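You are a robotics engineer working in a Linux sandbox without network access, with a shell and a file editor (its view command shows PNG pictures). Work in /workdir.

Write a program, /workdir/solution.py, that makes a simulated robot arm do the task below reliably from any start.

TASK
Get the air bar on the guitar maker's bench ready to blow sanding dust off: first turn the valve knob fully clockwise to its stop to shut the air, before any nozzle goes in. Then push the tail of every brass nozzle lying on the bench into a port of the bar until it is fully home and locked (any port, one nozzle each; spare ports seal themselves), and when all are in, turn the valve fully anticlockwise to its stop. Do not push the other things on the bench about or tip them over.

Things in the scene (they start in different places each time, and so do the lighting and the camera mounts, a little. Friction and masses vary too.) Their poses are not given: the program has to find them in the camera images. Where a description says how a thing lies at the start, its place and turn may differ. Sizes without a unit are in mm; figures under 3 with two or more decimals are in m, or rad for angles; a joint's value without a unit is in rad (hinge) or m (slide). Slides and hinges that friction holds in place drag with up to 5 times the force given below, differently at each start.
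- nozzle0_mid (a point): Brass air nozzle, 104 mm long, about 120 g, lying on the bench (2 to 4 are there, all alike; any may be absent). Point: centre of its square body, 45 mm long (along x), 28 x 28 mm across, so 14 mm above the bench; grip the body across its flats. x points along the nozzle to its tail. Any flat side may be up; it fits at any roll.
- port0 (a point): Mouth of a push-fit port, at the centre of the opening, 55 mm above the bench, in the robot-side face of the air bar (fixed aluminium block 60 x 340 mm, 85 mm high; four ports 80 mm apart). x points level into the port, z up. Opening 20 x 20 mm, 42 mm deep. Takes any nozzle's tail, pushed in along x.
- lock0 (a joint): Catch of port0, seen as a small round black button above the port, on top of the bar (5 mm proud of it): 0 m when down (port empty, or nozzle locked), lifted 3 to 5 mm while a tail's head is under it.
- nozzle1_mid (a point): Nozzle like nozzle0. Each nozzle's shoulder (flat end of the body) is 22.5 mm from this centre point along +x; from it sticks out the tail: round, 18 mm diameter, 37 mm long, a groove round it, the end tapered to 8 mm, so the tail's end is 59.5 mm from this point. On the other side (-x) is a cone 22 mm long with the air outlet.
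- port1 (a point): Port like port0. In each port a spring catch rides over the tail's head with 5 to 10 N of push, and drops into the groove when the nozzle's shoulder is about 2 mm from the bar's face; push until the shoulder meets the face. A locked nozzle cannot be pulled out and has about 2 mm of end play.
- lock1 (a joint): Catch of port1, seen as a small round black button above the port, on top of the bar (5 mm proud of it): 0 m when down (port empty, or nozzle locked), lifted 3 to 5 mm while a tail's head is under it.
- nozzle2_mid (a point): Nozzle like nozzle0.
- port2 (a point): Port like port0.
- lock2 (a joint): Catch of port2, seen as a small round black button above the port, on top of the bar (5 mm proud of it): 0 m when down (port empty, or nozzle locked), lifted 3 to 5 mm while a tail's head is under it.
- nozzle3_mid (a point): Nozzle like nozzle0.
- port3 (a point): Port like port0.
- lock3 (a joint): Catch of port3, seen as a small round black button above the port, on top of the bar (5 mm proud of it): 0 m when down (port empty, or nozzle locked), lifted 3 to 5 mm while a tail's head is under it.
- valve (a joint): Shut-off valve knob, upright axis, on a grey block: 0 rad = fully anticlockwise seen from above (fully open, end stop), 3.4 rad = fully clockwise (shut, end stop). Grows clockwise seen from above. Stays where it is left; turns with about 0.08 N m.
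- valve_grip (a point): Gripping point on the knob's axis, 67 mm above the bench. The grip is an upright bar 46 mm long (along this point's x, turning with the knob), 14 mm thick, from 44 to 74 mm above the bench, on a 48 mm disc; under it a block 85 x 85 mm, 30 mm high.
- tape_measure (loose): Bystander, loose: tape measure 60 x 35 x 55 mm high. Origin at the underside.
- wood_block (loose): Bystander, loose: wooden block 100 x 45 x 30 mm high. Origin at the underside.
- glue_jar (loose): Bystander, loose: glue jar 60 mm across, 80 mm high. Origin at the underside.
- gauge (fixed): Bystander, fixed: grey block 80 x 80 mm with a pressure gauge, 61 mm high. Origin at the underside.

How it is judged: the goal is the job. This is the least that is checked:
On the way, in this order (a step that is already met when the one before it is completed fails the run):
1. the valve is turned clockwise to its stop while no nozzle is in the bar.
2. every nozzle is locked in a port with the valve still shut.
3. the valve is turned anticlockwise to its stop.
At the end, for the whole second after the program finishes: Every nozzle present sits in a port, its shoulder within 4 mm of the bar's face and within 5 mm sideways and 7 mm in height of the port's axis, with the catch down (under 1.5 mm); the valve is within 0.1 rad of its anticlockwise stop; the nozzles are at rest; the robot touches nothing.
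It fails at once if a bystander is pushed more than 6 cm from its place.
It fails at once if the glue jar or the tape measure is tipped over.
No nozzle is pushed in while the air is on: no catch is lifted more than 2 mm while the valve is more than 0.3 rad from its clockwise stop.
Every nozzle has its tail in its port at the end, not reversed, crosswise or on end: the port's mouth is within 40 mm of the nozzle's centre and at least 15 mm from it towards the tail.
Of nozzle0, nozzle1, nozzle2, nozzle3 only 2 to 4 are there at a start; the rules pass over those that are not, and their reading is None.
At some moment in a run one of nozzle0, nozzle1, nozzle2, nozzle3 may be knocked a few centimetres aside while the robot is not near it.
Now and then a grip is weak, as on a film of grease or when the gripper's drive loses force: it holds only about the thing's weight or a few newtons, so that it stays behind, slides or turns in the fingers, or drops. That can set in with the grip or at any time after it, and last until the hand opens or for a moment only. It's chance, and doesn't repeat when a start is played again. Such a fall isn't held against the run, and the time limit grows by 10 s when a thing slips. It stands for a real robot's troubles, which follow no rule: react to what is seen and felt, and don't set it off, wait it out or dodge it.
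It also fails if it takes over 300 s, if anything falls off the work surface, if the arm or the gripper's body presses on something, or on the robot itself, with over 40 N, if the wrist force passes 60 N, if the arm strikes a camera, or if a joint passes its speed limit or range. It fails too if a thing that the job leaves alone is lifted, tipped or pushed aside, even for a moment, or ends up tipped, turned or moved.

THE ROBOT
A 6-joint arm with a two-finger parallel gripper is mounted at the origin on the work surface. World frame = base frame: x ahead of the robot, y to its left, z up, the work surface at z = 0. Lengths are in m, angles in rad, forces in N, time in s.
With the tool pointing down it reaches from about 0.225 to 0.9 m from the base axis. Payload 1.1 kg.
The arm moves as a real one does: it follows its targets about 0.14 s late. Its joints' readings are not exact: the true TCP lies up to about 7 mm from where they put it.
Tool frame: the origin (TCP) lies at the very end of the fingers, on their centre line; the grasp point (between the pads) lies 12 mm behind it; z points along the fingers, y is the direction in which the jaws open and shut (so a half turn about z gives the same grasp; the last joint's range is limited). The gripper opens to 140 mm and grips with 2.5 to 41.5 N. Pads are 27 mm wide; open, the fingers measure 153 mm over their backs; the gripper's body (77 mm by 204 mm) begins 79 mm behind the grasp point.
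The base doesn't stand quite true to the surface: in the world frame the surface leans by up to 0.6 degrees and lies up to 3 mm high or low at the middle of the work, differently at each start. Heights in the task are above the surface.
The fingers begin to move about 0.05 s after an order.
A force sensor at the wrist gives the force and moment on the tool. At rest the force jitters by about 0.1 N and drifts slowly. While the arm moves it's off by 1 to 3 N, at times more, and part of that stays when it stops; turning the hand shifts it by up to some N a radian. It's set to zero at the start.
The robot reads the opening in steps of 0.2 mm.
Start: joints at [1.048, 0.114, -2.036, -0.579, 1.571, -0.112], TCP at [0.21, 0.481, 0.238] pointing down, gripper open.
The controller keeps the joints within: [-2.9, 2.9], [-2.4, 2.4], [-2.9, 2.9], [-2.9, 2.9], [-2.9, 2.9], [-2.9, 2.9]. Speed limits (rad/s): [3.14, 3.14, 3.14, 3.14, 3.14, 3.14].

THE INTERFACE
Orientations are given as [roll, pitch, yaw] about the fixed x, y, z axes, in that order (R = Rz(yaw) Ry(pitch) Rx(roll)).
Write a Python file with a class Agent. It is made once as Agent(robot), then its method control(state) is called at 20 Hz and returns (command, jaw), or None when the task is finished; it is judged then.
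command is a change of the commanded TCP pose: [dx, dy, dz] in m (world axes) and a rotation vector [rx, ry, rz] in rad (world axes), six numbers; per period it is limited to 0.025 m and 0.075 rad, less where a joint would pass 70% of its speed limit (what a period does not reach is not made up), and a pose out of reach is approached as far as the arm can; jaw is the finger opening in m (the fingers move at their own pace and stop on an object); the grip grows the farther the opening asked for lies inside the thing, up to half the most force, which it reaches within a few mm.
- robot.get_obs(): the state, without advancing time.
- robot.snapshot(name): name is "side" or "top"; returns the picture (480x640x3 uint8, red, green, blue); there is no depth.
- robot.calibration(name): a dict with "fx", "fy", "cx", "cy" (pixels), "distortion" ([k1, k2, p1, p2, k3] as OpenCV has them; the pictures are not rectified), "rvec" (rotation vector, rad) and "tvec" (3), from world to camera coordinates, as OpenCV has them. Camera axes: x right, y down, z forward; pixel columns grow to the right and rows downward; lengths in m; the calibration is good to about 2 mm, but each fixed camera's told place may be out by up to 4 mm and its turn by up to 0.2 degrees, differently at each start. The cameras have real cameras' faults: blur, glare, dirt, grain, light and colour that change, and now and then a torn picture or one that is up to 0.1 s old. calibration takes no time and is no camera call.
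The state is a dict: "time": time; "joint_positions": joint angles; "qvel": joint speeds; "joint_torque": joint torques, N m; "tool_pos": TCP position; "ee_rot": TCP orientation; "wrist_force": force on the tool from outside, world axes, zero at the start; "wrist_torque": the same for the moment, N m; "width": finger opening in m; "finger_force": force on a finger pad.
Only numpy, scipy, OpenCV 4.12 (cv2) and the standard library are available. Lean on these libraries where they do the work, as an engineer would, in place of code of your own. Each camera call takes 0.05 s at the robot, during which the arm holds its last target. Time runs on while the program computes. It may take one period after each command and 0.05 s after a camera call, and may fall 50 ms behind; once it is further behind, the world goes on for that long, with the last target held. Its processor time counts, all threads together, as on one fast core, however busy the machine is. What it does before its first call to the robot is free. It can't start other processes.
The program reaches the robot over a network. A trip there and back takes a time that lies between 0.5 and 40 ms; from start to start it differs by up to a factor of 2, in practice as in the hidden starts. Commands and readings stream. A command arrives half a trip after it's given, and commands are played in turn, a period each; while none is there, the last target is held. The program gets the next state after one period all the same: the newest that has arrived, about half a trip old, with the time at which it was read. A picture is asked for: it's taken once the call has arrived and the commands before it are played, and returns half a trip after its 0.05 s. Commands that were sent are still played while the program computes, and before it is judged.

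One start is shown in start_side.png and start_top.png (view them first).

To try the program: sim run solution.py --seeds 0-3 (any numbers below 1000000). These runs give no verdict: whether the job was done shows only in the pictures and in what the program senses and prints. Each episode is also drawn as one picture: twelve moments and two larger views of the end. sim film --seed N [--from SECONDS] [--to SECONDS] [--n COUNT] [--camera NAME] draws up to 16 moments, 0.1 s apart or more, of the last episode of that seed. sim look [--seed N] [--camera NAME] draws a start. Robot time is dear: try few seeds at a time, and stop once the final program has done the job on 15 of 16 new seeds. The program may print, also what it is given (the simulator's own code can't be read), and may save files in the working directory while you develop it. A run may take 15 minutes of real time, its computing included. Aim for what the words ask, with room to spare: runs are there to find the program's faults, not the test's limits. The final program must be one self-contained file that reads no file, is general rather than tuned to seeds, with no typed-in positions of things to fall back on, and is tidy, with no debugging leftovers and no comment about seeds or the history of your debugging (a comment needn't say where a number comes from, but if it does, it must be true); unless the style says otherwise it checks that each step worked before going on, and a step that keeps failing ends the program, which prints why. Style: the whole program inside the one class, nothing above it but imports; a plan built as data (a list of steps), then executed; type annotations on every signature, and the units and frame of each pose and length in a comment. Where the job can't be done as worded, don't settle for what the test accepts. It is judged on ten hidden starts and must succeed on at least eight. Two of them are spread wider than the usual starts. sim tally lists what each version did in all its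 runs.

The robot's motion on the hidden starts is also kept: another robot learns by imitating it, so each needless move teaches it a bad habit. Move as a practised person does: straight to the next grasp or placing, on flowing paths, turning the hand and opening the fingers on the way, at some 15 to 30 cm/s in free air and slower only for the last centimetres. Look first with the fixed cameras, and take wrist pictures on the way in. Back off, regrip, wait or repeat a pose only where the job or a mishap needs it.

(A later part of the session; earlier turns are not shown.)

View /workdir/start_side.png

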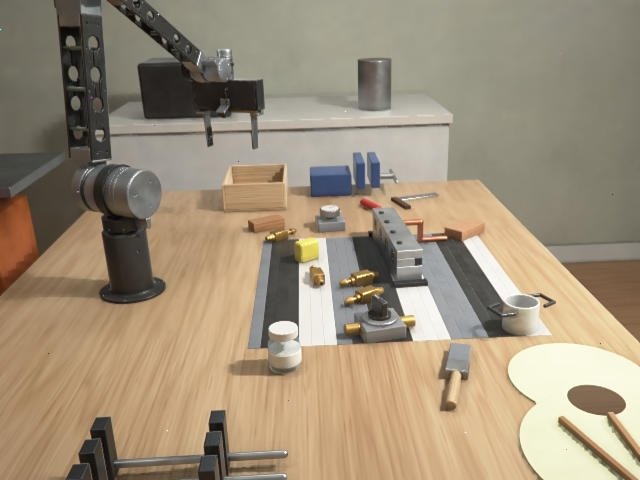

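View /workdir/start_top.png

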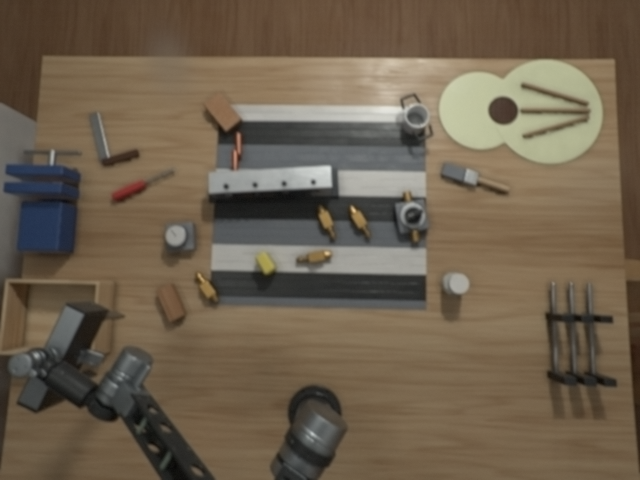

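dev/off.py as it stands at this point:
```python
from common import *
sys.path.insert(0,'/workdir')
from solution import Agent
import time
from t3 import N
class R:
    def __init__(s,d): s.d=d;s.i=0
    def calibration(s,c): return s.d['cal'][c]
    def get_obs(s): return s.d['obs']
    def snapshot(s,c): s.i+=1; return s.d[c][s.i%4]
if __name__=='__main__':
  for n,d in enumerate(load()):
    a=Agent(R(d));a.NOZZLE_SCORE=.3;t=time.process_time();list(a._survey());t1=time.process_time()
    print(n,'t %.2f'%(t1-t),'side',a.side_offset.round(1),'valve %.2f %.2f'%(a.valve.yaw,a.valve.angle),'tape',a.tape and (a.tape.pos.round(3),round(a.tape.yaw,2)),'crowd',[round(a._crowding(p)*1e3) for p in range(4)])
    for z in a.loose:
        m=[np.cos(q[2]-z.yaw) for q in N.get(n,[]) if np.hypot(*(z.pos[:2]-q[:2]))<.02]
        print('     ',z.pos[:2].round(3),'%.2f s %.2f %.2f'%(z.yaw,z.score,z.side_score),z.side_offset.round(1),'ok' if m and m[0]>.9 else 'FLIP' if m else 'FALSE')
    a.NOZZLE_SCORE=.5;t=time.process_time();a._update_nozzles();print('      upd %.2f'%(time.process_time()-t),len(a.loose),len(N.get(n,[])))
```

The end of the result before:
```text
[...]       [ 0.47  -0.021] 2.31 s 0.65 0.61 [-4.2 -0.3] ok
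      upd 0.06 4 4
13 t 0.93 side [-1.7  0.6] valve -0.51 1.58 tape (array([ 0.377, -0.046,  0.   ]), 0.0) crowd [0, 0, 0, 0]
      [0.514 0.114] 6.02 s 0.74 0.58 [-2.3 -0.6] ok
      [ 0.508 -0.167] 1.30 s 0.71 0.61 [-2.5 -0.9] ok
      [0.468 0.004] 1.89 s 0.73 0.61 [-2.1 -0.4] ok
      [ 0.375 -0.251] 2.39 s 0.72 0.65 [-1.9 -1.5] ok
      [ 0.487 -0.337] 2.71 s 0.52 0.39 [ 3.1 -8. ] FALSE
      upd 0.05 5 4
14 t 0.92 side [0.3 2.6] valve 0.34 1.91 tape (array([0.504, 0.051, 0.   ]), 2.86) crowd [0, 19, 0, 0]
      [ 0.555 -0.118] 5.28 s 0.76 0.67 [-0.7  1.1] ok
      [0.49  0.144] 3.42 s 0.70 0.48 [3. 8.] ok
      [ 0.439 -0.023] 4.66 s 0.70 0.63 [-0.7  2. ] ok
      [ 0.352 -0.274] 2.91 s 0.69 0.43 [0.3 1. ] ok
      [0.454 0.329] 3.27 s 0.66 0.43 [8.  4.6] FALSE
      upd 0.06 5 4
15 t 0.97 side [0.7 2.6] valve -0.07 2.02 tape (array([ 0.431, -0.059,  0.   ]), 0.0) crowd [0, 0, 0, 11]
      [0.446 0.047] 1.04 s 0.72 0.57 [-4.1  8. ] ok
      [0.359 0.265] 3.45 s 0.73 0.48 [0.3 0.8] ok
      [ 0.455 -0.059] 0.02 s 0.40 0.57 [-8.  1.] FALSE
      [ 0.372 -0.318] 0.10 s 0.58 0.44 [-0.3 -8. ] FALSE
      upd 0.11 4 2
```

```bash
cd /workdir; cat > dev/t5.py <<'E'
from off import *
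T=[];F=[]
for n,d in enumerate(load()):
    a=Agent(R(d));a.NOZZLE_SCORE=.3;list(a._survey());top=a._picture('top')
    y=a._yellowness(cv2.GaussianBlur(top,(0,0),1.2));pl=a._plan_view(y,.014)
    wood=np.percentile(pl,70)
    P=a._yellow_patches(top)
    for z in a.loose:
        m=[1 for q in N.get(n,[]) if np.hypot(*(z.pos[:2]-q[:2]))<.02]
        u,v=a._project('top',z.pos).round().astype(int)
        st=min(P,key=lambda p:np.linalg.norm(p[1]-z.pos))[0]
        loc=np.percentile(y[v-35:v+35,u-35:u+35],75)
        (T if m else F).append([n,st,y[v,u],y[v,u]/wood,y[v,u]-loc,z.score])
np.set_printoptions(precision=2,suppress=True)
T=np.array(T);print(T[np.argsort(T[:,3])][:12]);print(T.min(0));print(np.array(F))
E
cd dev; OMP_NUM_THREADS=1 python3 t5.py
```

```text
[[11.    0.19  0.15  1.05  0.15  0.68]
 [ 3.    0.23  0.23  1.4   0.2   0.72]
 [ 3.    0.25  0.23  1.41  0.19  0.7 ]
 [ 3.    0.29  0.23  1.43  0.18  0.74]
 [ 4.    0.33  0.26  1.46  0.24  0.73]
 [ 4.    0.33  0.26  1.47  0.25  0.66]
 [13.    0.32  0.25  1.47  0.25  0.71]
 [ 8.    0.31  0.27  1.51  0.26  0.72]
 [ 5.    0.26  0.24  1.52  0.1   0.7 ]
 [13.    0.31  0.26  1.54  0.24  0.73]
 [11.    0.26  0.22  1.54  0.21  0.78]
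 [15.    0.32  0.26  1.54  0.25  0.72]]
[0.   0.19 0.15 1.05 0.09 0.6 ]
[[ 0.    0.16  0.13  0.86 -0.01  0.62]
 [ 0.    0.13  0.13  0.91 -0.01  0.5 ]
 [ 1.    0.14  0.15  0.98  0.01  0.64]
 [ 3.    0.15  0.16  1.    0.01  0.62]
 [ 4.    0.17  0.19  1.08  0.01  0.62]
 [ 4.    0.13  0.18  1.01  0.    0.52]
 [ 5.    0.19  0.15  0.92 -0.    0.45]
 [ 6.    0.15  0.13  0.83 -0.02  0.52]
 [ 9.    0.14  0.16  1.05  0.01  0.6 ]
 [10.    0.18  0.14  0.77 -0.03  0.56]
 [13.    0.08  0.12  0.74 -0.04  0.52]
 [14.    0.18  0.17  1.02  0.    0.66]
 [15.    0.13  0.34  1.98  0.32  0.4 ]
 [15.    0.12  0.17  0.99  0.    0.58]]
```

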